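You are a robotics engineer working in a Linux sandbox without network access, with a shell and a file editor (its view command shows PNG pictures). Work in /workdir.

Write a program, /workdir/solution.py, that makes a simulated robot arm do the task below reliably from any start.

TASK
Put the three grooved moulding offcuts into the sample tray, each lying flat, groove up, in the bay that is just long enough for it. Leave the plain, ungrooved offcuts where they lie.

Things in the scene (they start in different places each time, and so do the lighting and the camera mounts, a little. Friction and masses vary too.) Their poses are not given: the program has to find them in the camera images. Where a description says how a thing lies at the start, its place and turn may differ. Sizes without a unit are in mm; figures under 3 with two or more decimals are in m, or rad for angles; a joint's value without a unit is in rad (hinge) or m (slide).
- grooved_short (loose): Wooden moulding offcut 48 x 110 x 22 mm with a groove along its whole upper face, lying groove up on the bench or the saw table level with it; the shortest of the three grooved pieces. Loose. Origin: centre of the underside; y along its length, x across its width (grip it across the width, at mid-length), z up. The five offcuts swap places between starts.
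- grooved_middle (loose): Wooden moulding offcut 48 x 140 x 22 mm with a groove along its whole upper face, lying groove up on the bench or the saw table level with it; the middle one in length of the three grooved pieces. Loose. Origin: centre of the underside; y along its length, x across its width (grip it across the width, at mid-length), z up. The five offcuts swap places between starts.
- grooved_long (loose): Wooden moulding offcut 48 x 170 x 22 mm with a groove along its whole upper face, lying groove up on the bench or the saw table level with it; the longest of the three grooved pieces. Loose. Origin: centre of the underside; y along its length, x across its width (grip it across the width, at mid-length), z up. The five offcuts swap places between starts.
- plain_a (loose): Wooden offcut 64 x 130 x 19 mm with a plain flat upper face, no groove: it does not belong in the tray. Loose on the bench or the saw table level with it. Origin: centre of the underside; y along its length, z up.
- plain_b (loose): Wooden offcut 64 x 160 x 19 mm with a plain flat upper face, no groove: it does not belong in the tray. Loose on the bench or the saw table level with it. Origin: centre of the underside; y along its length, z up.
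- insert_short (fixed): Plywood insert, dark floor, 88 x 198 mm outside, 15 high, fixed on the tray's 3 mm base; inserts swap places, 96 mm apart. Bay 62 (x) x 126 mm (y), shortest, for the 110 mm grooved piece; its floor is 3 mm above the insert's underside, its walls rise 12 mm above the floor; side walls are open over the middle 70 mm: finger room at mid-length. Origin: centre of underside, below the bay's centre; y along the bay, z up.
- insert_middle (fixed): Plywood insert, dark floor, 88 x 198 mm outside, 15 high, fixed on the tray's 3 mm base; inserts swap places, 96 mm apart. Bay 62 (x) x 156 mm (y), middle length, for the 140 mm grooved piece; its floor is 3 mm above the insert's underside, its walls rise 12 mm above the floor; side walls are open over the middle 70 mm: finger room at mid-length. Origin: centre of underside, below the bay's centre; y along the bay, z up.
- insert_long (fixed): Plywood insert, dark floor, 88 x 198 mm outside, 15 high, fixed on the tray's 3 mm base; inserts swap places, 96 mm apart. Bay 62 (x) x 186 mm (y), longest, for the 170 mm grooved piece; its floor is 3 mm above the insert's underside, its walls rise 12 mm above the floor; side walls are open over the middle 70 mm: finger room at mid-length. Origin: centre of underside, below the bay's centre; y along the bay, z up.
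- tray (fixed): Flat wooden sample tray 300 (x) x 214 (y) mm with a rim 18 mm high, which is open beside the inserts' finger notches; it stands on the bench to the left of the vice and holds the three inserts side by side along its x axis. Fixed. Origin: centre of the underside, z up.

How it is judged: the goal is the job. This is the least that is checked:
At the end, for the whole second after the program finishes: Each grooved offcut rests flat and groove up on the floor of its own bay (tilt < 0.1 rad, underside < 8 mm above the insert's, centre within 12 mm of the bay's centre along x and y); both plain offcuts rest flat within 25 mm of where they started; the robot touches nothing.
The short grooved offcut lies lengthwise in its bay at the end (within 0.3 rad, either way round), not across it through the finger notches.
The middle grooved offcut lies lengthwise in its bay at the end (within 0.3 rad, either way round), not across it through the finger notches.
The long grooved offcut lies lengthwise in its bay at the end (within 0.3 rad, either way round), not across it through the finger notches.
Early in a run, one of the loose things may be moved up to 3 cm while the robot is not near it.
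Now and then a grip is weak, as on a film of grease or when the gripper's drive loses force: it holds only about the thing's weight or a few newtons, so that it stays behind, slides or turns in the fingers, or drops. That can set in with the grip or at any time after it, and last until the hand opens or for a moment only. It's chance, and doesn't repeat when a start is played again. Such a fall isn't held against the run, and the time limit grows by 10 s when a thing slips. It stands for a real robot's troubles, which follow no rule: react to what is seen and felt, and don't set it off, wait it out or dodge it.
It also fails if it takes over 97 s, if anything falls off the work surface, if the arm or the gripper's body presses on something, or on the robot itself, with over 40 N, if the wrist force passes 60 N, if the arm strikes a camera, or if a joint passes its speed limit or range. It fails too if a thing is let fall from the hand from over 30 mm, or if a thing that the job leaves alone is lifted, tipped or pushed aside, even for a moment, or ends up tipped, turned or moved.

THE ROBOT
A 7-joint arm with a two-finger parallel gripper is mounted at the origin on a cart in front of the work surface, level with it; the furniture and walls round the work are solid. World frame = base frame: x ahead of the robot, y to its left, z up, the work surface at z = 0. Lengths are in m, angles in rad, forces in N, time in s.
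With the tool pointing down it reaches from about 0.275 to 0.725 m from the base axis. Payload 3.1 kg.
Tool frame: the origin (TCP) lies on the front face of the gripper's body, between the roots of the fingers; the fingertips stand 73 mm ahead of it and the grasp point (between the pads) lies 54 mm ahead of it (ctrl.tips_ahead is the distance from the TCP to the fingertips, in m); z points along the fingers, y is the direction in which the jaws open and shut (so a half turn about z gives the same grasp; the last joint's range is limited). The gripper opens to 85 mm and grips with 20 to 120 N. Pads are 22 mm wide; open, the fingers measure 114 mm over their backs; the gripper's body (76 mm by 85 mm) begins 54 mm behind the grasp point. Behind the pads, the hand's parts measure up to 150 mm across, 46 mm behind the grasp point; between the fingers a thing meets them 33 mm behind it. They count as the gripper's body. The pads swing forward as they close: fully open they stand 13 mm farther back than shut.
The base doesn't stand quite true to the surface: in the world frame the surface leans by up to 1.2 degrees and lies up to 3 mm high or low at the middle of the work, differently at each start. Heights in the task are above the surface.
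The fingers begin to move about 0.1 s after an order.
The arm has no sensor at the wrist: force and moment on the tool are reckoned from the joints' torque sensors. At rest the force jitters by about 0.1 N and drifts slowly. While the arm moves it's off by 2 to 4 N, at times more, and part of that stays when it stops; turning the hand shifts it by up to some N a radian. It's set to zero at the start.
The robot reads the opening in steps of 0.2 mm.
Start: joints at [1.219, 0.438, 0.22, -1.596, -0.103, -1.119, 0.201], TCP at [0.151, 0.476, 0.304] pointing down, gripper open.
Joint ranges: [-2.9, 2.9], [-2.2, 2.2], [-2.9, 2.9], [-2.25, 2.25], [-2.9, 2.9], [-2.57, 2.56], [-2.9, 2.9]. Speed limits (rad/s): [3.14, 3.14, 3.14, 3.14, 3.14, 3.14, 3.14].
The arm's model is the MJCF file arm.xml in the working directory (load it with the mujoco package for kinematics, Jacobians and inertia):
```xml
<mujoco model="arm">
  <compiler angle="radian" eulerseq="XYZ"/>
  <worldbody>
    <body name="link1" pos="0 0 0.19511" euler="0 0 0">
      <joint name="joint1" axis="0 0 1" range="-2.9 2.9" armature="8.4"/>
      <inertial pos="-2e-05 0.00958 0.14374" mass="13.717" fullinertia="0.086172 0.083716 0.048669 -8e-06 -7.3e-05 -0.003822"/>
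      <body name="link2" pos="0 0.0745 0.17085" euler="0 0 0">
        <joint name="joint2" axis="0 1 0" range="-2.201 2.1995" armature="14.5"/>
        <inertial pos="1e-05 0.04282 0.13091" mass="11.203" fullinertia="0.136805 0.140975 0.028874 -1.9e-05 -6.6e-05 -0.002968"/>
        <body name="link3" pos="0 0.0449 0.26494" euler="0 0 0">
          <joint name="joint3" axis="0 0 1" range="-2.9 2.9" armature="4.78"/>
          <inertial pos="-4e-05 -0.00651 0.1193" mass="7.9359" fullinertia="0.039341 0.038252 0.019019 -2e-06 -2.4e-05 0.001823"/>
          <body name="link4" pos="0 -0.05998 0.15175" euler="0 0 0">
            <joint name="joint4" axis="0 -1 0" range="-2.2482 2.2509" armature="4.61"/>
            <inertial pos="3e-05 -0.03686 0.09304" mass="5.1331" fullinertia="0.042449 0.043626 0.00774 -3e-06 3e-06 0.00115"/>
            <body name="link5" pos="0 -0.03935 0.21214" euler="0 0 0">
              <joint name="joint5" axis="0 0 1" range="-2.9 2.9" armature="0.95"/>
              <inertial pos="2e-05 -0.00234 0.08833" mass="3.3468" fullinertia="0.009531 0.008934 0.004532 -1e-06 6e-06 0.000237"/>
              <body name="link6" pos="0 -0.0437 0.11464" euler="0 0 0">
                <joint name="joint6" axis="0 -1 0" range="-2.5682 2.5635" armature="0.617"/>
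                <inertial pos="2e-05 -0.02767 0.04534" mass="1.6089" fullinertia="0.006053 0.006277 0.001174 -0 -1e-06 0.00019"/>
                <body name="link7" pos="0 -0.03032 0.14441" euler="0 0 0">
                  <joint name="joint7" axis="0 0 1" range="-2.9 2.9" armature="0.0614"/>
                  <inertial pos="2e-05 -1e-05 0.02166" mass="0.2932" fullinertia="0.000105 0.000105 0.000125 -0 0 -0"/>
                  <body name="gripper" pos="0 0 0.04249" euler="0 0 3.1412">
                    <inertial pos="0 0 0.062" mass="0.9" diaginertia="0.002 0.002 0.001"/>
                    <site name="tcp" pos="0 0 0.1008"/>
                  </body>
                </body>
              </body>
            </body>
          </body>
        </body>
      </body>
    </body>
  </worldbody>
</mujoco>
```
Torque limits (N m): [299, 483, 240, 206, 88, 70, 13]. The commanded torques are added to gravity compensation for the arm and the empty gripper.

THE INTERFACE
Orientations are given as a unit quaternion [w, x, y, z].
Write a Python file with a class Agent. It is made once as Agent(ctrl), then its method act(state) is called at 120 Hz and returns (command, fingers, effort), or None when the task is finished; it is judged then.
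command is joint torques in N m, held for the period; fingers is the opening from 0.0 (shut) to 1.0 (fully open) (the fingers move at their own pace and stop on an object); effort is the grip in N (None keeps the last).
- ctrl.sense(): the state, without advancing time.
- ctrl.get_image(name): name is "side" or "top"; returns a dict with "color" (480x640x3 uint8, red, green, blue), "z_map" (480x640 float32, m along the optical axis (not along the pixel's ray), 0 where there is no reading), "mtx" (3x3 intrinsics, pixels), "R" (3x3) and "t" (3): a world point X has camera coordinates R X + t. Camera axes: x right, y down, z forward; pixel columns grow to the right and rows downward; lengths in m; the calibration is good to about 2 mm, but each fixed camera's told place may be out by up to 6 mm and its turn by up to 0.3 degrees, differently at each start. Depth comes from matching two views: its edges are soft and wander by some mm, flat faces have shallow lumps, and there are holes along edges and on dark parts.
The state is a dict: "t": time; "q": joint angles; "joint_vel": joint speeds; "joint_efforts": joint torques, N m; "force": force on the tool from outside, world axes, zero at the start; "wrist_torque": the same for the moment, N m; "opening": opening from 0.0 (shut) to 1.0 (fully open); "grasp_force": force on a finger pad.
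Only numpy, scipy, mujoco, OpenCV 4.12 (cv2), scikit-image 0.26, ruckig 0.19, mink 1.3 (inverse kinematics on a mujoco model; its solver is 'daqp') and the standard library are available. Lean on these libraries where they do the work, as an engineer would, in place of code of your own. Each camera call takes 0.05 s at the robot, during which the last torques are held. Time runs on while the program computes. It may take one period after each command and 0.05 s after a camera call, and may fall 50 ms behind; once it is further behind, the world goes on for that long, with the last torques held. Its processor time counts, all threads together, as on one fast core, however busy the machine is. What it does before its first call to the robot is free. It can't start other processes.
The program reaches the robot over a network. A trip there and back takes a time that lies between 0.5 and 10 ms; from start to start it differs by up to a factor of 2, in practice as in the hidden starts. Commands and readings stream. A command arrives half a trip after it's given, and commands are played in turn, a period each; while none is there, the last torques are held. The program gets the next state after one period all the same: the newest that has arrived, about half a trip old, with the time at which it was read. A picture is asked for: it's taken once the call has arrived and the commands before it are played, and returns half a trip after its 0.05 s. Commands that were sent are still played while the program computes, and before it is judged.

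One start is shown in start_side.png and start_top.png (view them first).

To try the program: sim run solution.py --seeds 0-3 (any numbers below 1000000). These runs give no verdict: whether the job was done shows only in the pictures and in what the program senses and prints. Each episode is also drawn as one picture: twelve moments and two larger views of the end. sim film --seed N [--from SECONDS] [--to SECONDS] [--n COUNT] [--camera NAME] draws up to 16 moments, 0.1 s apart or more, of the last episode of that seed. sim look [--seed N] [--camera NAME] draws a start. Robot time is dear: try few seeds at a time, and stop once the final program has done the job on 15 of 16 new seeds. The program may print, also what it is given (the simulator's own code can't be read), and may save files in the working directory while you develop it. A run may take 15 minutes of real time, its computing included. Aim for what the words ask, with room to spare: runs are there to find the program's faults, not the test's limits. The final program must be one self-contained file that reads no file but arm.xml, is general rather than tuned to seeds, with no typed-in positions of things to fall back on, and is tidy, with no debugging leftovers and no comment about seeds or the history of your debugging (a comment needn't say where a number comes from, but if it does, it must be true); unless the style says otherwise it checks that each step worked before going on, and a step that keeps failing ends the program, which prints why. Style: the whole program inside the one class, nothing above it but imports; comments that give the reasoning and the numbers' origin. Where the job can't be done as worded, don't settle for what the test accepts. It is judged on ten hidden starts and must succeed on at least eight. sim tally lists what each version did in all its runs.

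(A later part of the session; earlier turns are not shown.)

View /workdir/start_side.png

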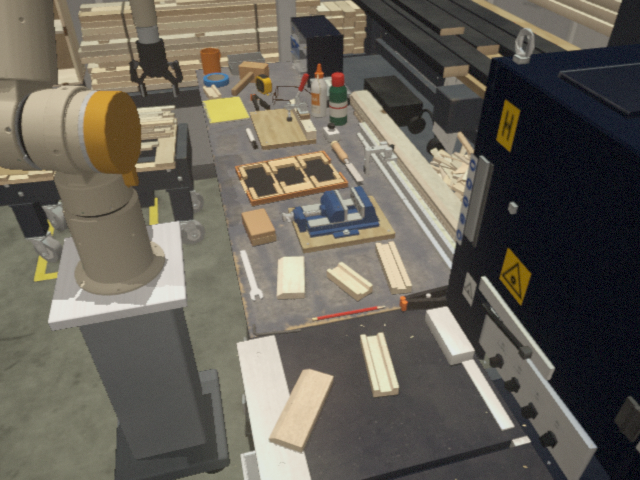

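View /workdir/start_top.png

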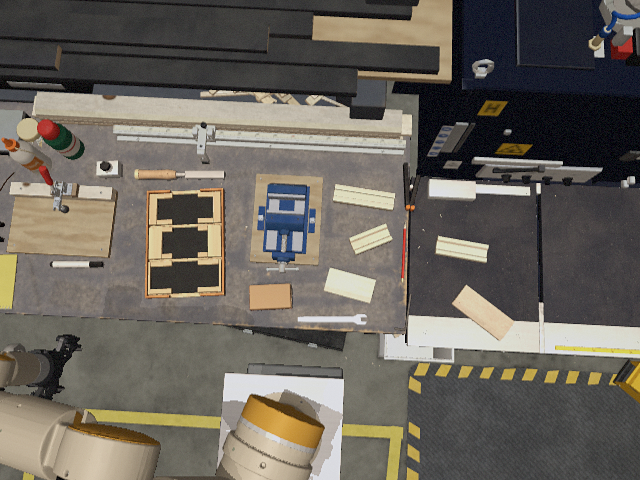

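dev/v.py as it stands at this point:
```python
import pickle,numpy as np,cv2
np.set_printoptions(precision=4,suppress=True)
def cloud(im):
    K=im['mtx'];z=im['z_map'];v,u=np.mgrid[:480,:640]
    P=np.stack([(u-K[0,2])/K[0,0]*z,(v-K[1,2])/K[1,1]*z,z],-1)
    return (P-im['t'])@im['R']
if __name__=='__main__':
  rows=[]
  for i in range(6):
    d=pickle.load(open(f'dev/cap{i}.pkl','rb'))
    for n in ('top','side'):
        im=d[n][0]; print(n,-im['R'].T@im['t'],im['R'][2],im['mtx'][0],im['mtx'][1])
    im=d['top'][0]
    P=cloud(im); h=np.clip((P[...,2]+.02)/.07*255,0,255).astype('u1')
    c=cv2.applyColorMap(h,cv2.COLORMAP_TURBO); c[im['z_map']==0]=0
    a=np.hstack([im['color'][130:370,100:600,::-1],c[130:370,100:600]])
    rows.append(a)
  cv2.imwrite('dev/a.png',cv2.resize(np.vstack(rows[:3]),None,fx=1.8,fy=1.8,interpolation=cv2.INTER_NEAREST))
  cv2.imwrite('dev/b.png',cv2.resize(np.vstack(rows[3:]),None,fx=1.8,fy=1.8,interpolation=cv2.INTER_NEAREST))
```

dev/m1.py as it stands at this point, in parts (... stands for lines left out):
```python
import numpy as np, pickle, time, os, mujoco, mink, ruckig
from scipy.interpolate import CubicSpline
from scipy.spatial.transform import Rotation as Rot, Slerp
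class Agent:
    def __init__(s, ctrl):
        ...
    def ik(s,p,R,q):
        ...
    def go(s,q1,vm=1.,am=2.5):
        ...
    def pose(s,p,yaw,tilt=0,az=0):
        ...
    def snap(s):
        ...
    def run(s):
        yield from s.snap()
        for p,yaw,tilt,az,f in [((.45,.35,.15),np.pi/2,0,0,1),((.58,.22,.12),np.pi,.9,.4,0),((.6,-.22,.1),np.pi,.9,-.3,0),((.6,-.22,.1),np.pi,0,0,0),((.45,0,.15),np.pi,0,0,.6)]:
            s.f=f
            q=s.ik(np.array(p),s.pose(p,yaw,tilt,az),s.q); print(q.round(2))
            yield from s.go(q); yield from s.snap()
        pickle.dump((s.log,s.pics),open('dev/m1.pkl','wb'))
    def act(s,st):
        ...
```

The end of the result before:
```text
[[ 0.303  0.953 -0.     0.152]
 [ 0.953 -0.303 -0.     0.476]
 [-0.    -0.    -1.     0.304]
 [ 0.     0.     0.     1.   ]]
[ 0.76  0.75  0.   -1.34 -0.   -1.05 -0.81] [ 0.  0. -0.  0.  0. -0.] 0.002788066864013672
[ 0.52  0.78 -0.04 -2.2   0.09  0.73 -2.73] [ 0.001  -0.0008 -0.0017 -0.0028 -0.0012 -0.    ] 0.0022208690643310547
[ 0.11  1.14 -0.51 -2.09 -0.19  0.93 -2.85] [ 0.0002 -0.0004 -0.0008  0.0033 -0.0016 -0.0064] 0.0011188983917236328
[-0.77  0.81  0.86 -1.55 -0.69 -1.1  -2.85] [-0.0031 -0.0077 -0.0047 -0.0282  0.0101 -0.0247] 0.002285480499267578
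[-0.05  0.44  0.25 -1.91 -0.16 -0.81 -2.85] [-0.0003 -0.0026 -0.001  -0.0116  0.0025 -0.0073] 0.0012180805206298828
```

```bash
cd /workdir; sed -i 's/for p,yaw,tilt,az,f in .*/for p,yaw,tilt,az,f in [((.45,.35,.15),np.pi\/2,0,0,1),((.58,.22,.12),.4,.7,.4,0),((.6,-.22,.1),-.3,.7,-.3,0),((.6,-.22,.1),1.3,0,0,0),((.45,0,.15),1.57,0,0,.6)]:/' dev/m1.py; sim run dev/m1.py --seeds 0; cat > dev/l.py <<'E'
import pickle,numpy as np,cv2
np.set_printoptions(precision=2,suppress=True,linewidth=200)
log,pics=pickle.load(open('dev/m1.pkl','rb'));L=np.array(log)
for r in L[::18]: print('%.2f'%r[0],(r[1:8]-r[22:29])*1e3,r[8:15],r[36:43],r[43:46])
cv2.imwrite('dev/a.png',np.vstack([np.hstack([p['top'][0]['color'] for p in pics[k:k+3]]) for k in (0,3)]+[np.hstack([p['side'][0]['color'] for p in pics[k:k+3]]) for k in (0,3)])[...,::-1])
E
python3 dev/l.py
```

View /workdir/dev/a.png

```text
seed 0: ran (13.32 s, 0.1 s of it while the program computed)
  peaks (forces smoothed over 0.04 s; joint_speed as a share of its limit): {'wrist_N': 1.95, 'joint_speed': 0.33}
  printed:
    [ 0.76  0.75  0.   -1.34 -0.   -1.05 -0.81]
    [ 0.48  0.66  0.   -2.03  0.2   0.25 -0.13]
    [-0.25  0.73 -0.   -1.99  0.12  0.28 -0.08]
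    [-0.27  0.97  0.   -1.06 -0.   -1.12 -1.57]
    [ 0.12  0.51  0.   -1.79 -0.   -0.84 -1.45]
seed 0 drawn, picture: /workdir/pics/film_7_0.png
1 run
0.00 [0. 0. 0. 0. 0. 0. 0.] [0. 0. 0. 0. 0. 0. 0.] [ 0.  0.  0. -0. -0. -0. -0.] [0. 0. 0.]
0.31 [-1.75  1.14 -0.8   1.04  0.39  0.23 -3.87] [-0.04  0.03 -0.02  0.02  0.01  0.01 -0.09] [-22.84  24.61  -7.25   5.32   0.2    0.25  -0.5 ] [ 0.09 -0.29 -0.1 ]
0.46 [ -6.28   6.25  -5.19   7.1    3.91   2.54 -12.28] [-0.19  0.13 -0.09  0.11  0.04  0.03 -0.43] [-35.34  47.55 -14.3   14.42   2.45   1.46  -0.92] [-2.59 -0.79 -0.22]
0.61 [-5.05  5.3  -4.94  7.63  9.4   8.39 -7.23] [-0.36  0.24 -0.17  0.21  0.08  0.05 -0.8 ] [-32.65  42.31 -13.05  13.38   4.27   3.81  -0.98] [-1.06  0.13 -0.64]
0.76 [-3.05  3.14 -3.14  5.09  6.23  8.78 -4.01] [-0.45  0.3  -0.22  0.26  0.1   0.06 -0.99] [-23.36  31.89 -10.    10.92   3.84   3.37  -0.94] [-1.57  0.68 -1.36]
0.91 [-1.97  1.98 -1.89  2.9   2.69  4.23 -1.66] [-0.46  0.3  -0.22  0.26  0.1   0.06 -1.  ] [-21.73  30.77  -9.57  10.26   3.75   3.2   -0.91] [-1.27  0.47 -0.81]
1.06 [-1.08  1.2  -1.08  1.55  0.99  1.59 -0.44] [-0.46  0.3  -0.22  0.26  0.1   0.06 -1.  ] [-21.56  30.75  -9.38  10.4    3.79   3.2   -0.91] [-1.29  1.05 -0.4 ]
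1.21 [-0.41  0.65 -0.61  0.7   0.34  0.53 -0.05] [-0.46  0.3  -0.22  0.26  0.1   0.06 -1.  ] [-20.83  30.15  -9.21  10.12   3.82   3.22  -0.9 ] [-0.77  1.17 -0.57]
1.36 [ 0.52  0.16 -0.06  0.34  0.1   0.13  0.55] [-0.39  0.25 -0.18  0.22  0.08  0.05 -0.85] [-8.94 19.51 -5.61  8.17  3.78  3.15 -0.74] [-1.87  0.27 -0.3 ]
1.51 [ 0.6   0.06  0.08 -0.11 -0.2  -0.01  2.13] [-0.22  0.15 -0.11  0.13  0.05  0.03 -0.49] [-4.55 15.87 -4.37  7.11  3.66  3.13 -0.59] [-0.72  0.56 -0.96]
1.66 [ 0.69 -0.12  0.15 -0.59 -0.44 -0.09  3.26] [-0.06  0.04 -0.03  0.03  0.01  0.01 -0.13] [-6.71 18.37 -5.    7.48  3.61  3.17 -0.52] [-0.58  0.82 -1.25]
1.81 [ 0.6  -0.17  0.11 -0.92 -0.52 -0.1   3.03] [ 0.  0. -0.  0.  0.  0.  0.] [-16.58  27.2   -8.06   9.1    3.55   3.26  -0.55] [-1.43  1.39 -1.31]
1.96 [ 1.06 -0.49  0.36 -0.93 -0.49 -0.09  3.02] [ 0.  0. -0.  0.  0.  0.  0.] [-15.63  26.53  -7.77   8.76   3.47   3.24  -0.46] [-1.23  1.34 -1.51]
2.11 [ 1.   -0.46  0.33 -0.89 -0.52 -0.11  3.  ] [ 0.  0. -0.  0.  0.  0.  0.] [-14.97  26.23  -7.75   8.42   3.38   3.21  -0.37] [-1.38  1.56 -1.62]
2.26 [ 0.98 -0.46  0.3  -0.92 -0.54 -0.11  3.03] [ 0.  0. -0.  0.  0.  0.  0.] [-13.91  25.55  -7.55   8.08   3.29   3.19  -0.28] [-1.3   1.61 -1.7 ]
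2.57 [ 0.83 -0.53  0.36 -1.36 -0.39  0.64  3.44] [-0.01 -0.    0.   -0.02  0.01  0.03  0.02] [-17.62  23.63  -7.69   2.54   3.56   4.1   -0.1 ] [-1.49  1.32 -1.62]
2.72 [ -0.79  -1.79   0.15 -10.87   0.65   1.94  14.45] [-0.06 -0.02  0.   -0.16  0.05  0.3   0.16] [-24.46  11.83  -8.95 -20.04   4.13   5.02   0.83] [-1.84  1.77 -1.27]
2.87 [ -0.93  -6.87   0.16 -14.98   0.67   2.82  12.63] [-0.15 -0.05  0.   -0.36  0.1   0.68  0.35] [-24.1  -24.8  -10.19 -19.63   4.18   5.42   0.8 ] [-2.38  0.08  0.13]
3.02 [ -1.03 -11.62   1.22 -11.92   0.84   2.95   5.12] [-0.21 -0.07  0.   -0.51  0.15  0.96  0.5 ] [-20.47 -36.42  -8.22 -14.87   4.02   4.81   0.78] [-1.2   0.61 -0.74]
3.17 [-1.03 -8.27  1.56 -7.64  0.62  2.32  1.77] [-0.21 -0.07  0.   -0.53  0.15  1.    0.52] [-18.57 -29.01  -7.45 -12.32   3.91   4.27   0.75] [ 0.19  0.07 -0.78]
3.32 [-0.92 -4.45  1.6  -4.09  0.27  1.23  0.48] [-0.21 -0.07  0.   -0.53  0.15  1.    0.52] [-18.55 -27.24  -6.72 -12.23   3.9    4.25   0.76] [-0.49  0.31  0.99]
3.47 [-0.67 -2.14  1.63 -1.84 -0.    0.46  0.09] [-0.21 -0.07  0.   -0.53  0.15  1.    0.52] [-18.47 -27.58  -6.06 -12.22   3.88   4.25   0.75] [-1.16  1.39  1.96]
3.62 [-0.48 -0.94  1.65 -0.67 -0.16  0.16  0.  ] [-0.21 -0.07  0.   -0.53  0.15  1.    0.52] [-18.3  -27.91  -5.34 -12.2    3.89   4.28   0.76] [ 0.61 -1.21 -0.1 ]
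3.77 [-0.41 -0.41  1.7  -0.14 -0.2  -0.02  0.02] [-0.21 -0.07  0.   -0.53  0.15  1.    0.52] [-18.54 -27.75  -4.62 -12.24   3.91   4.29   0.76] [ 1.53 -1.19  1.54]
3.92 [-0.2  -0.16  1.85  0.29 -0.36 -0.24 -0.11] [-0.2  -0.06  0.   -0.48  0.14  0.91  0.48] [-14.7  -26.34  -3.12  -7.87   3.61   3.32   0.69] [ 1.76 -1.1   1.95]
4.07 [-0.09 -0.02  1.96  0.86 -0.49 -1.04 -0.82] [-0.13 -0.04  0.   -0.31  0.09  0.58  0.3 ] [-11.66 -24.68  -1.64  -4.02   3.33   2.41   0.61] [ 1.53 -1.08  3.07]
4.22 [-0.01  0.09  1.95  1.61 -0.68 -2.1  -1.6 ] [-0.05 -0.01  0.   -0.11  0.03  0.21  0.11] [-11.42 -24.49  -0.75  -3.43   3.24   2.2    0.55] [ 2.95 -1.75  2.91]
4.37 [ 0.11  0.05  1.79  1.97 -0.65 -2.48 -1.62] [-0.   -0.    0.   -0.    0.    0.01  0.  ] [-15.35 -26.34  -0.59  -7.72   3.49   3.07   0.57] [ 2.71 -2.07  1.92]
4.52 [ 0.27  0.05  1.74  1.96 -0.55 -2.41 -1.56] [-0. -0.  0. -0. -0. -0. -0.] [-16.18 -26.75   0.02  -8.31   3.46   3.04   0.53] [ 2.59 -2.09  2.02]
4.67 [ 0.25  0.07  1.74  1.97 -0.59 -2.44 -1.55] [-0. -0.  0. -0. -0. -0. -0.] [-15.87 -26.35   0.98  -7.47   3.36   2.78   0.49] [ 2.7  -2.21  1.9 ]
4.82 [ 0.26  0.02  1.71  1.97 -0.56 -2.44 -1.53] [-0. -0.  0. -0. -0. -0. -0.] [-15.59 -26.13   1.79  -6.64   3.25   2.51   0.44] [ 2.7  -2.03  2.01]
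5.12 [ 0.2   0.04  1.74  1.96 -0.6  -2.39 -1.57] [-0.01  0.   -0.    0.   -0.    0.    0.  ] [-21.16 -25.04   2.13  -5.59   3.09   2.27   0.4 ] [ 2.51 -2.09  2.01]
5.28 [-1.17  1.34  1.19  2.63 -1.85 -1.95 -0.56] [-0.2   0.02 -0.    0.01 -0.02  0.01  0.02] [-43.08  -8.51   0.61  -2.32   1.81   2.34   0.45] [ 1.89 -1.33  2.53]
5.42 [-1.33  6.96  1.11  5.83 -8.11  0.19  4.  ] [-0.57  0.06 -0.    0.03 -0.06  0.02  0.05] [-49.01  30.69   1.7    5.03  -2.12   2.98   0.7 ] [ 1.89 -2.06  2.97]
5.58 [ -1.78  11.67   1.32  10.59 -15.05   3.43   2.25] [-0.91  0.09 -0.    0.05 -0.1   0.03  0.07] [-42.    36.16   3.42  10.93  -4.51   3.62   0.62] [ 2.63 -1.86  2.77]
5.72 [-2.    8.41  1.57  8.81 -9.56  1.72  0.72] [-1.    0.1  -0.    0.06 -0.11  0.04  0.08] [-27.33  27.47   5.42   8.64  -3.73   3.21   0.61] [ 5.22 -4.34  4.05]
5.88 [-2.02  4.68  1.55  5.11 -4.02  0.65  0.17] [-0.98  0.1  -0.    0.06 -0.11  0.04  0.08] [-19.54  24.72   6.8    7.86  -3.54   3.19   0.61] [ 4.54 -4.72  2.61]
6.03 [-0.41  2.2   2.14  2.57 -1.38  0.27 -0.02] [-0.74  0.07 -0.    0.04 -0.08  0.03  0.06] [ 3.61 21.17 10.73  7.75 -3.52  3.19  0.59] [ 2.22 -5.    2.64]
6.17 [ 0.42  1.07  1.99  1.15 -0.17  0.15 -0.18] [-0.36  0.04 -0.    0.02 -0.04  0.01  0.03] [ 6.71 21.63 10.96  8.18 -3.51  3.26  0.58] [ 3.02 -6.32  3.18]
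6.33 [ 1.35  0.52  0.26  0.36  0.3   0.03 -0.28] [-0.06  0.01 -0.    0.   -0.01  0.    0.  ] [-4.49 24.51  8.77  8.63 -3.51  3.32  0.58] [ 3.07 -5.64  2.54]
6.47 [ 2.01  0.17 -0.49 -0.03  0.41  0.01 -0.26] [ 0.  0. -0.  0. -0.  0.  0.] [-16.05  26.53   7.55   8.8   -3.53   3.33   0.58] [ 3.58 -4.56  2.9 ]
6.62 [ 2.27 -0.05 -0.41 -0.07  0.41 -0.03 -0.24] [ 0.  0. -0.  0. -0.  0.  0.] [-14.83  26.21   7.61   8.9   -3.48   3.34   0.57] [ 3.34 -4.93  2.81]
6.78 [ 2.29 -0.05 -0.42 -0.06  0.38 -0.04 -0.26] [ 0.  0. -0.  0. -0.  0.  0.] [-12.61  26.53   7.65   8.81  -3.41   3.33   0.56] [ 3.5  -4.98  2.77]
6.92 [ 2.32 -0.01 -0.44 -0.07  0.41 -0.04 -0.24] [ 0.  0. -0.  0. -0.  0.  0.] [-0.  0.  0.  0. -0.  0.  0.] [ 3.42 -4.69  2.56]
7.24 [ 2.28  0.29 -0.34  0.49  0.02 -3.63 -4.14] [-0.    0.01  0.    0.06 -0.01 -0.09 -0.09] [-9.04 32.23  8.18 14.19 -3.73 -0.15  0.04] [ 3.45 -4.56  2.1 ]
7.39 [  1.84  -0.02  -0.34   1.78  -1.32 -23.78 -23.37] [-0.01  0.07  0.    0.27 -0.03 -0.4  -0.43] [-9.14 34.3   8.23 18.46 -3.98 -6.25 -1.  ] [ 3.26 -5.82  3.03]
7.54 [  0.7   -0.21  -0.39   2.95  -0.74 -19.31 -13.54] [-0.01  0.13  0.    0.5  -0.06 -0.75 -0.8 ] [-11.71  33.87   7.5   19.23  -3.93  -5.37  -0.99] [ 3.91 -4.04  2.51]
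7.69 [ -0.91  -0.05  -0.5    3.11  -0.51 -10.11  -5.71] [-0.01  0.16  0.    0.62 -0.08 -0.93 -0.99] [-16.04  29.91   6.21  14.13  -3.8   -4.36  -0.93] [ 4.01 -3.19  2.13]
7.84 [-2.41  0.2  -0.69  2.72 -0.37 -4.69 -2.06] [-0.01  0.16  0.    0.63 -0.08 -0.94 -1.  ] [-18.31  29.76   5.23  12.94  -3.79  -4.2   -0.91] [ 3.96 -2.77  2.11]
7.99 [-1.33  0.17 -0.62  1.89 -0.14 -1.9  -0.53] [-0.01  0.16  0.    0.63 -0.08 -0.94 -1.  ] [-16.19  29.01   5.04  12.83  -3.76  -4.2   -0.91] [ 2.95 -3.02  1.39]
8.14 [-0.42  0.17 -0.69  1.21 -0.01 -0.71 -0.13] [-0.01  0.16  0.    0.63 -0.08 -0.94 -1.  ] [-16.24  29.13   4.45  12.94  -3.78  -4.2   -0.91] [ 2.92 -1.01  1.28]
8.29 [ 0.04  0.18 -0.73  0.79  0.13 -0.26 -0.05] [-0.01  0.16  0.    0.63 -0.08 -0.94 -1.  ] [-16.49  29.37   3.71  12.97  -3.78  -4.22  -0.91] [ 1.68 -1.47  1.26]
8.44 [ 0.31  0.21 -0.76  0.58  0.17 -0.04 -0.03] [-0.01  0.16  0.    0.63 -0.08 -0.94 -1.  ] [-16.4   30.09   3.42  12.91  -3.78  -4.22  -0.91] [ 1.   -0.73  0.31]
8.59 [ 0.32  0.2  -0.83  0.47  0.28  0.03 -0.03] [-0.01  0.16  0.    0.63 -0.08 -0.94 -1.  ] [-16.54  29.7    2.8   13.    -3.76  -4.21  -0.91] [ 1.22  0.04 -1.23]
8.74 [ 0.41  0.11 -0.86  0.13  0.32  0.31  0.26] [-0.01  0.14  0.    0.56 -0.07 -0.83 -0.89] [-16.15  25.38   2.29   7.45  -3.6   -3.18  -0.78] [ 0.69  0.47 -0.73]
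8.89 [ 0.43  0.07 -0.84 -0.47  0.39  1.12  1.74] [-0.01  0.09  0.    0.34 -0.04 -0.51 -0.55] [-15.83  23.09   2.09   3.69  -3.44  -2.34  -0.61] [-0.45  1.01 -0.63]
9.04 [ 0.39 -0.13 -0.85 -1.44  0.44  2.09  3.11] [-0.    0.03  0.    0.11 -0.01 -0.17 -0.18] [-15.59  23.55   1.77   3.45  -3.41  -2.23  -0.51] [-1.56 -0.6  -0.57]
9.19 [ 0.25 -0.24 -0.9  -1.98  0.36  2.32  3.02] [-0.  0.  0.  0. -0. -0. -0.] [-16.13  27.12   1.18   8.27  -3.58  -3.1   -0.55] [-1.79 -0.67 -0.61]
9.34 [ 0.24 -0.32 -0.9  -2.08  0.34  2.28  2.99] [ 0. -0.  0.  0.  0.  0.  0.] [-16.18  27.23   0.82   8.55  -3.54  -2.95  -0.47] [-1.62 -0.48 -0.74]
9.49 [ 0.26 -0.31 -0.88 -2.09  0.35  2.3   2.99] [ 0. -0.  0.  0.  0.  0.  0.] [-15.98  27.01   0.5    7.7   -3.49  -2.7   -0.39] [-1.71 -0.62 -0.8 ]
9.64 [ 0.25 -0.28 -0.91 -2.07  0.36  2.25  2.98] [ 0. -0.  0.  0.  0.  0.  0.] [-15.66  26.8    0.09   6.87  -3.4   -2.46  -0.3 ] [-1.55 -0.64 -0.74]
9.95 [ 0.38 -0.45 -0.87 -2.28  0.37  2.41  3.08] [ 0.01 -0.01 -0.   -0.01  0.    0.01  0.  ] [-8.53 15.64  0.28  1.49 -3.25 -1.97 -0.2 ] [-1.65 -0.58 -0.53]
10.10 [  7.72  -8.77  -0.62 -13.11   0.58   8.17   5.58] [ 0.13 -0.15 -0.   -0.24  0.    0.09  0.04] [ 39.98 -64.38   3.15 -24.91  -2.53   1.55   0.12] [-0.39 -1.57  0.11]
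10.25 [ 10.18 -12.74  -0.61 -17.54   0.54  21.08  14.53] [ 0.32 -0.38 -0.   -0.61  0.    0.24  0.1 ] [ 38.44 -65.48   2.92 -26.47  -2.51   4.59   0.73] [-0.56 -1.34 -0.77]
10.40 [  6.71  -8.77  -0.72 -13.9    0.49  14.33   8.6 ] [ 0.49 -0.57 -0.   -0.93  0.    0.36  0.15] [ 27.97 -49.13   1.46 -21.78  -2.56   3.72   0.65] [-0.2   0.82 -0.55]
10.55 [ 4.23 -4.92 -0.76 -8.8   0.44  6.71  2.62] [ 0.53 -0.62 -0.   -1.    0.    0.38  0.16] [ 19.8  -35.34   0.51 -15.97  -2.6    3.44   0.64] [-1.31  0.82  0.14]
10.70 [ 3.11 -2.64 -0.49 -4.54  0.45  2.69  0.53] [ 0.51 -0.6  -0.   -0.98  0.    0.37  0.16] [ 15.27 -26.48   0.14 -11.49  -2.59   3.37   0.63] [-0.69  1.09  0.56]
10.85 [ 1.75 -0.74 -0.35 -1.13  0.41  0.85 -0.05] [ 0.38 -0.45 -0.   -0.73  0.    0.28  0.12] [ 4.35 -5.04  0.01 -1.1  -2.7   3.12  0.6 ] [-2.83  1.8   0.46]
11.00 [ 0.99  0.03 -0.05  1.37  0.42 -0.37 -0.45] [ 0.18 -0.22 -0.   -0.35  0.    0.13  0.06] [ 3.76 -2.47  0.49  1.39 -2.65  3.03  0.58] [-2.06  1.3  -1.98]
11.15 [ 0.06  0.4   0.12  2.99  0.51 -1.12 -0.53] [ 0.03 -0.03 -0.   -0.05  0.    0.02  0.01] [ 10.32 -15.51   1.04  -3.62  -2.46   3.11   0.58] [-3.    0.06 -1.82]
11.30 [-0.69  0.64  0.2   3.33  0.59 -1.19 -0.47] [ 0. -0.  0.  0. -0.  0. -0.] [ 16.02 -26.47   1.33  -8.76  -2.23   3.15   0.57] [-2.83 -0.29 -1.94]
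11.45 [-0.99  0.86  0.16  3.33  0.58 -1.2  -0.49] [ 0. -0.  0.  0. -0.  0. -0.] [ 15.74 -25.75   1.44  -7.26  -2.15   3.04   0.56] [-3.01 -0.15 -2.1 ]
11.60 [-0.97  0.85  0.14  3.35  0.56 -1.2  -0.48] [ 0. -0.  0.  0. -0.  0. -0.] [ 14.86 -24.52   1.46  -5.78  -2.08   2.92   0.55] [-2.99 -0.17 -2.03]
11.75 [-0.99  0.88  0.17  3.34  0.6  -1.2  -0.51] [ 0. -0.  0.  0. -0.  0. -0.] [ 0. -0.  0. -0. -0.  0.  0.] [-2.84 -0.29 -2.03]
```

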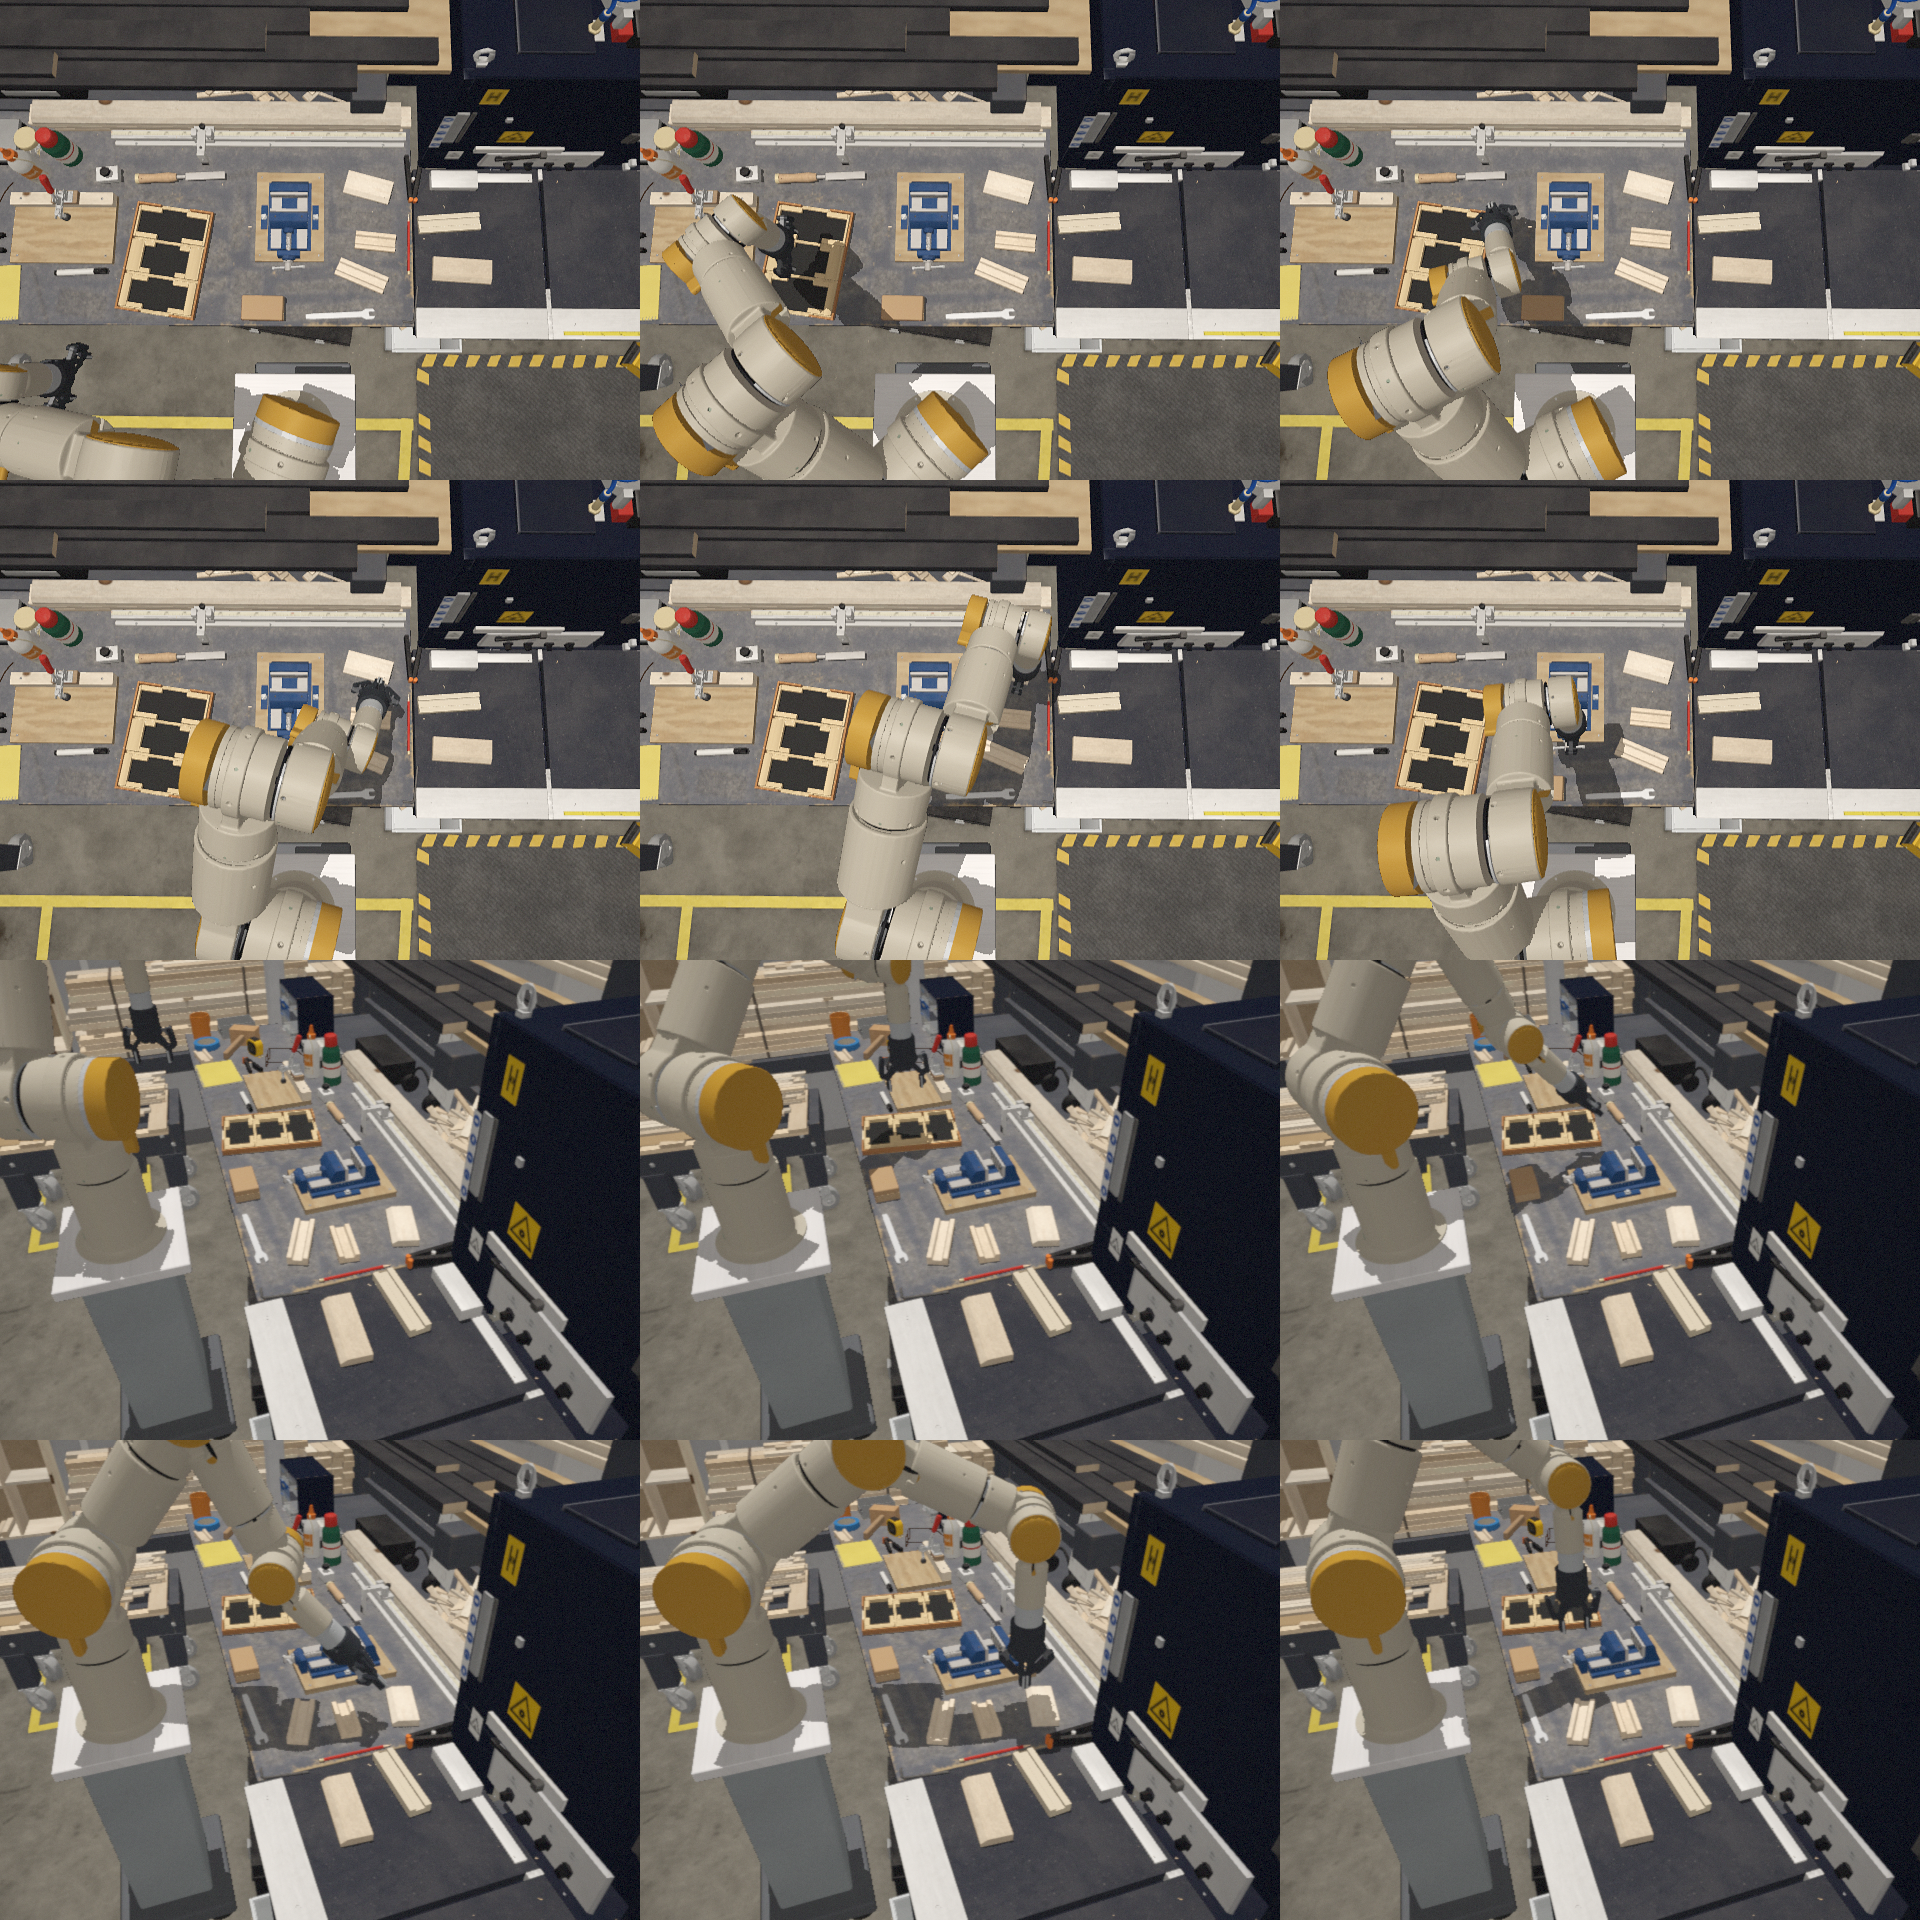

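```bash
cd /workdir; cat > dev/l2.py <<'E'
import pickle,numpy as np,cv2,mujoco,sys
sys.path.insert(0,'dev')
from v import cloud
np.set_printoptions(precision=3,suppress=True,linewidth=200)
log,pics=pickle.load(open('dev/m1.pkl','rb'));L=np.array(log)
m=mujoco.MjModel.from_xml_path('arm.xml');d=mujoco.MjData(m)
rows=[[],[],[],[]]
for p in pics[1:]:
  d.qpos[:]=p['st']['q'];mujoco.mj_forward(m,d);T=d.site_xpos[0].copy();R=d.site_xmat[0].reshape(3,3).copy()
  for k,n in enumerate(('top','side')):
    im=p[n][0]
    pr=lambda X:(lambda c:c[:2]/c[2])(im['mtx']@(im['R']@X+im['t']))
    c=pr(T-R[:,2]*.02).astype(int);S=4;H=48
    a=cv2.resize(cv2.getRectSubPix(im['color'],(2*H+1,2*H+1),tuple(map(float,c)))[...,::-1],None,fx=S,fy=S,interpolation=cv2.INTER_NEAREST)
    a=(255*(a/255.)**.7).astype('u1')
    z=cv2.getRectSubPix(im['z_map'],(2*H+1,2*H+1),tuple(map(float,c)));z0=(im['R']@T+im['t'])[2]
    b=cv2.applyColorMap(np.clip((z-z0+.2)/.4*255,0,255).astype('u1'),cv2.COLORMAP_TURBO);b[z==0]=0;b=cv2.resize(b,None,fx=S,fy=S,interpolation=0)
    for s in (.0726,0,-.1008,-.1433):
      u=((pr(T+R[:,2]*s)-c+H+.5)*S).astype(int);cv2.circle(a,tuple(u),2,(0,0,255),-1);cv2.circle(b,tuple(u),2,(255,255,255),-1)
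    rows[2*k].append(a);rows[2*k+1].append(b)
  P=np.vstack([cloud(p[n][0])[p[n][0]['z_map']>0] for n in ('top',)])
  Q=(P-d.xpos[6])@d.xmat[6].reshape(3,3);Q=Q[(np.hypot(Q[:,0],Q[:,2])<.08)&(abs(Q[:,1])<.2)]
  print([(round(y,2),np.percentile(np.hypot(Q[:,0],Q[:,2])[abs(Q[:,1]-y)<.01],50).round(3).item()) for y in np.arange(-.1,.13,.02).tolist() if (abs(Q[:,1]-y)<.01).sum()>10])
cv2.imwrite('dev/a.png',np.vstack([np.hstack(r) for r in rows]))
V=L[:,8:15];A=L[:,15:22];tau=L[:,36:43]
for j in range(7):
  k=(abs(L[:,29+j])>.02)&(abs(V[:,j])>.02)&(tau[:,j]!=0)
  res=[]
  for r in L[k]:
    d.qpos[:]=r[22:29];d.qvel[:]=r[29:36];d.qacc[:]=0;m.opt.gravity[:]=0;mujoco.mj_inverse(m,d);res.append(r[36+j]-d.qfrc_inverse[j])
  acc=np.gradient(L[:,29+j],L[:,0])
  X=np.c_[np.sign(L[k,29+j]),L[k,29+j],acc[k]];print(j,k.sum(),np.linalg.lstsq(X,np.array(res),rcond=None)[0])
E
python3 dev/l2.py
```

View /workdir/dev/a.png

```text
[(-0.06, 0.045), (-0.04, 0.049), (-0.02, 0.048), (0.0, 0.049), (0.02, 0.053), (0.04, 0.057), (0.06, 0.051), (0.08, 0.05), (0.1, 0.05), (0.12, 0.048)]
[(-0.06, 0.043), (-0.04, 0.049), (-0.02, 0.049), (0.0, 0.047), (0.02, 0.054), (0.04, 0.06), (0.06, 0.054), (0.08, 0.052), (0.1, 0.053), (0.12, 0.034)]
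[(-0.06, 0.039), (-0.04, 0.05), (-0.02, 0.051), (0.0, 0.051), (0.02, 0.053), (0.04, 0.059), (0.06, 0.057), (0.08, 0.049), (0.1, 0.051), (0.12, 0.042)]
[(-0.06, 0.04), (-0.04, 0.049), (-0.02, 0.049), (0.0, 0.042), (0.02, 0.05), (0.04, 0.055), (0.06, 0.049), (0.08, 0.047), (0.1, 0.049), (0.12, 0.036)]
[(-0.06, 0.043), (-0.04, 0.049), (-0.02, 0.049), (0.0, 0.045), (0.02, 0.051), (0.04, 0.056), (0.06, 0.051), (0.08, 0.05), (0.1, 0.051), (0.12, 0.041)]
0 642 [16.823  9.544 11.606]
1 753 [27.138 13.972 18.188]
2 157 [7.852 5.548 7.632]
3 804 [9.183 5.705 4.911]
4 613 [3.646 1.587 0.853]
5 736 [3.305 0.946 0.6  ]
6 783 [0.585 0.329 0.063]
```

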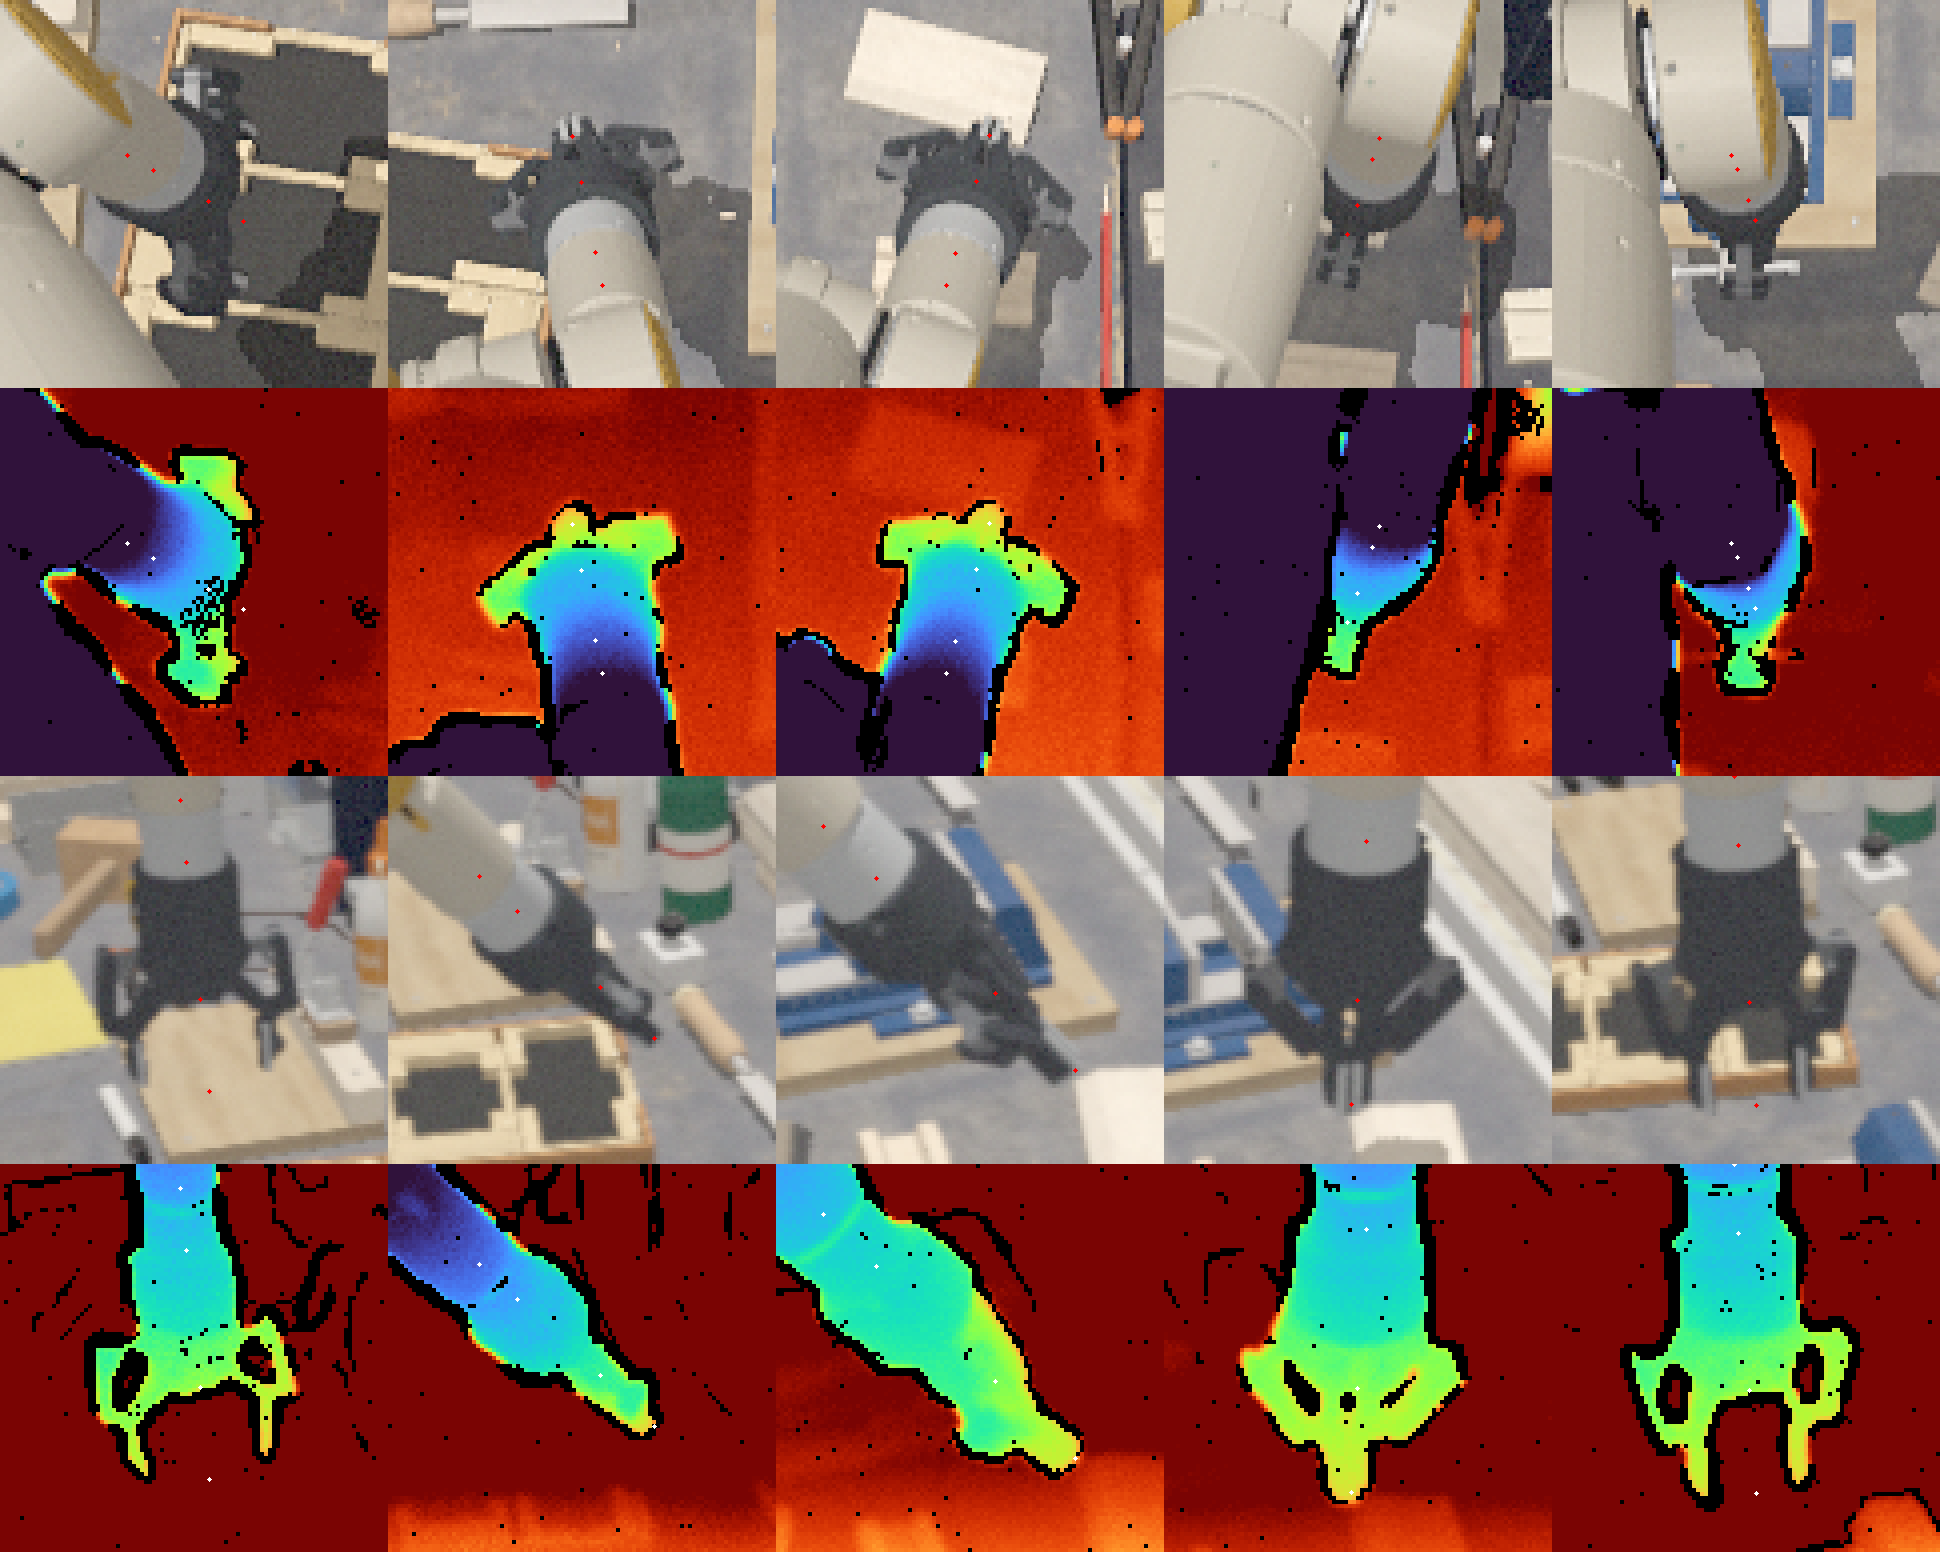

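```bash
cd /workdir; cat > dev/l3.py <<'E'
import pickle,numpy as np,cv2,mujoco,sys
sys.path.insert(0,'dev')
from v import cloud
from scipy.optimize import least_squares
from scipy.ndimage import map_coordinates as mc
from scipy.spatial.transform import Rotation as Rot
np.set_printoptions(precision=2,suppress=True,linewidth=200)
log,pics=pickle.load(open('dev/m1.pkl','rb'))
m=mujoco.MjModel.from_xml_path('arm.xml');d=mujoco.MjData(m)
obs=[]
def pr(im,X):
    c=(X@im['R'].T+im['t'])@im['mtx'].T; return c[...,:2]/c[...,2:]
for i,p in enumerate(pics):
  d.qpos[:]=p['st']['q'];mujoco.mj_forward(m,d);T=d.site_xpos[0].copy();R=d.site_xmat[0].reshape(3,3).copy()
  for k,n in enumerate(('top','side')):
    if n=='top' and i in(4,5):continue
    im=p[n][0];C=-im['R'].T@im['t'];z=R[:,2];a=C-T;a-=z*(a@z);a/=np.linalg.norm(a);b=np.cross(z,a)
    g=im['color'].mean(2);pts=[]
    for th in np.linspace(-1,1,21):
      nn=a*np.cos(th)+b*np.sin(th);s=np.linspace(-.13,-.07,241)
      uv=pr(im,T+nn*.031+s[:,None]*z);v=mc(g,[uv[:,1],uv[:,0]],order=1)
      from scipy.ndimage import gaussian_filter1d as gf
      j=np.argmin(gf(v,10,order=1));pts.append(uv[j])
    P=cloud(im)[im['z_map']>0];Q=P-T;h=Q@z;rad=Q-h[:,None]*z;r=np.linalg.norm(rad,axis=1)
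    k2=(h>-.16)&(h<-.11)&(r<.045)&(rad@a>.6*r)
    obs.append((k,im,T,z,a,b,np.array(pts),P[k2],C))
def res(x,w=(1,1),show=False):
  out=[x[:3]/.004,x[3:6]/.003,x[6:9]/.004,x[9:12]/.003]
  for k,im,T,z,a,b,pts,P,C in obs:
    dl,om=x[6*k:6*k+3],x[6*k+3:6*k+6]
    ray=np.c_[pts,np.ones(len(pts))]@np.linalg.inv(im['mtx']).T@im['R'];ray=ray+np.cross(om,ray);c=C+dl;o=T+z*x[12]
    X=c+ray*(((o-c)@z)/(ray@z))[:,None];e=(np.linalg.norm(X-o,axis=1)-x[13])*abs(ray@z)/np.linalg.norm(ray,axis=1)
    Q=P+dl+np.cross(om,P-C)-T;e2=np.linalg.norm(Q-(Q@z)[:,None]*z,axis=1)-x[14]
    out+=[e/.001*w[0],e2/.003*.4*w[1]]
    if show:print(k,'ring',e.mean().round(4)*1e3,e.std().round(4)*1e3,'cyl',len(e2),e2.mean().round(4)*1e3,e2.std().round(4)*1e3)
  return np.concatenate(out)
for w in [(1,1),(1,0.01),(0.01,1)]:
  r=least_squares(res,np.r_[np.zeros(12),-.1,.031,.031],args=(w,),loss='soft_l1',x_scale=.001);print(w,r.x*1e3);res(r.x,w,True)
  for X in ([.45,.3,.1],[.45,-.3,.1]): print([ (r.x[6*k:6*k+3]+np.cross(r.x[6*k+3:6*k+6],X-obs[k][-1]))*1e3 for k in (0,1)])
E
python3 dev/l3.py
```

```text
(1, 1) [  -3.67    0.86   -3.24   -1.13   -0.45    3.31    0.05   -0.89    3.86   -2.63   -3.37    0.05 -100.     29.19   29.55]
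0 ring 0.9 3.1 cyl 234 -0.0 1.9
1 ring -0.1 0.2 cyl 294 -0.1 5.1000000000000005
0 ring 0.8 2.9 cyl 157 1.2 1.8
1 ring 0.1 0.2 cyl 250 -1.4 5.5
0 ring -0.1 0.4 cyl 193 -0.3 1.4
1 ring 0.1 0.3 cyl 230 -2.5 4.4
0 ring -0.1 0.4 cyl 180 0.5 2.0
1 ring 0.2 0.2 cyl 407 -0.2 4.2
1 ring 0.1 0.7 cyl 424 0.9 4.3
1 ring 0.1 0.5 cyl 363 -1.2 4.3
[array([-4.27, -0.05, -3.57]), array([ 2.47, -2.83,  1.01])]
[array([-2.28, -0.05, -2.89]), array([ 2.5 , -2.83,  2.59])]
(1, 0.01) [  -1.96   -0.59   -2.47   -0.3     0.86    3.31   -0.15    0.29    2.17   -1.57   -3.56    0.   -100.57   29.37   28.24]
0 ring 0.8 3.1 cyl 234 1.7 1.9
1 ring -0.0 0.2 cyl 294 -0.2 5.1000000000000005
0 ring 0.8 2.9 cyl 157 2.8 1.9
1 ring 0.1 0.2 cyl 250 -1.6 5.5
0 ring -0.1 0.5 cyl 193 1.3 1.4
1 ring -0.1 0.3 cyl 230 -2.6 4.4
0 ring -0.0 0.3 cyl 180 2.0 2.0
1 ring 0.0 0.2 cyl 407 -0.6 4.2
1 ring 0.1 0.5 cyl 424 0.8 4.3
1 ring 0.2 0.4 cyl 363 -1.3 4.3
[array([-4.55, -0.25, -2.8 ]), array([ 2.48, -0.86,  0.85])]
[array([-2.56, -0.25, -2.62]), array([ 2.48, -0.86,  1.79])]
(0.01, 1) [ -2.75   0.9   -2.19  -0.18   1.57   2.63   1.64  -0.65   2.19  -2.13  -3.45  -0.09 -98.88  28.49  28.91]
0 ring -0.2 3.5 cyl 234 -0.5 1.6
1 ring -0.1 0.4 cyl 294 0.2 5.0
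0 ring 0.9 3.5 cyl 157 1.6 1.4
1 ring 0.1 0.5 cyl 250 -1.3 5.4
0 ring -0.7 0.8 cyl 193 -0.1 1.3
1 ring 1.2 0.5 cyl 230 -1.7 4.3
0 ring -1.5 0.8 cyl 180 0.0 2.1
1 ring 0.8 0.3 cyl 407 -0.3 4.2
1 ring 0.1 1.1 cyl 424 0.6 4.3
1 ring 0.2 0.9 cyl 363 -1.2 4.3
[array([-6.14,  1.26, -2.64]), array([ 4.31, -2.25,  0.06])]
[array([-4.56,  1.26, -2.53]), array([ 4.26, -2.25,  1.34])]
```

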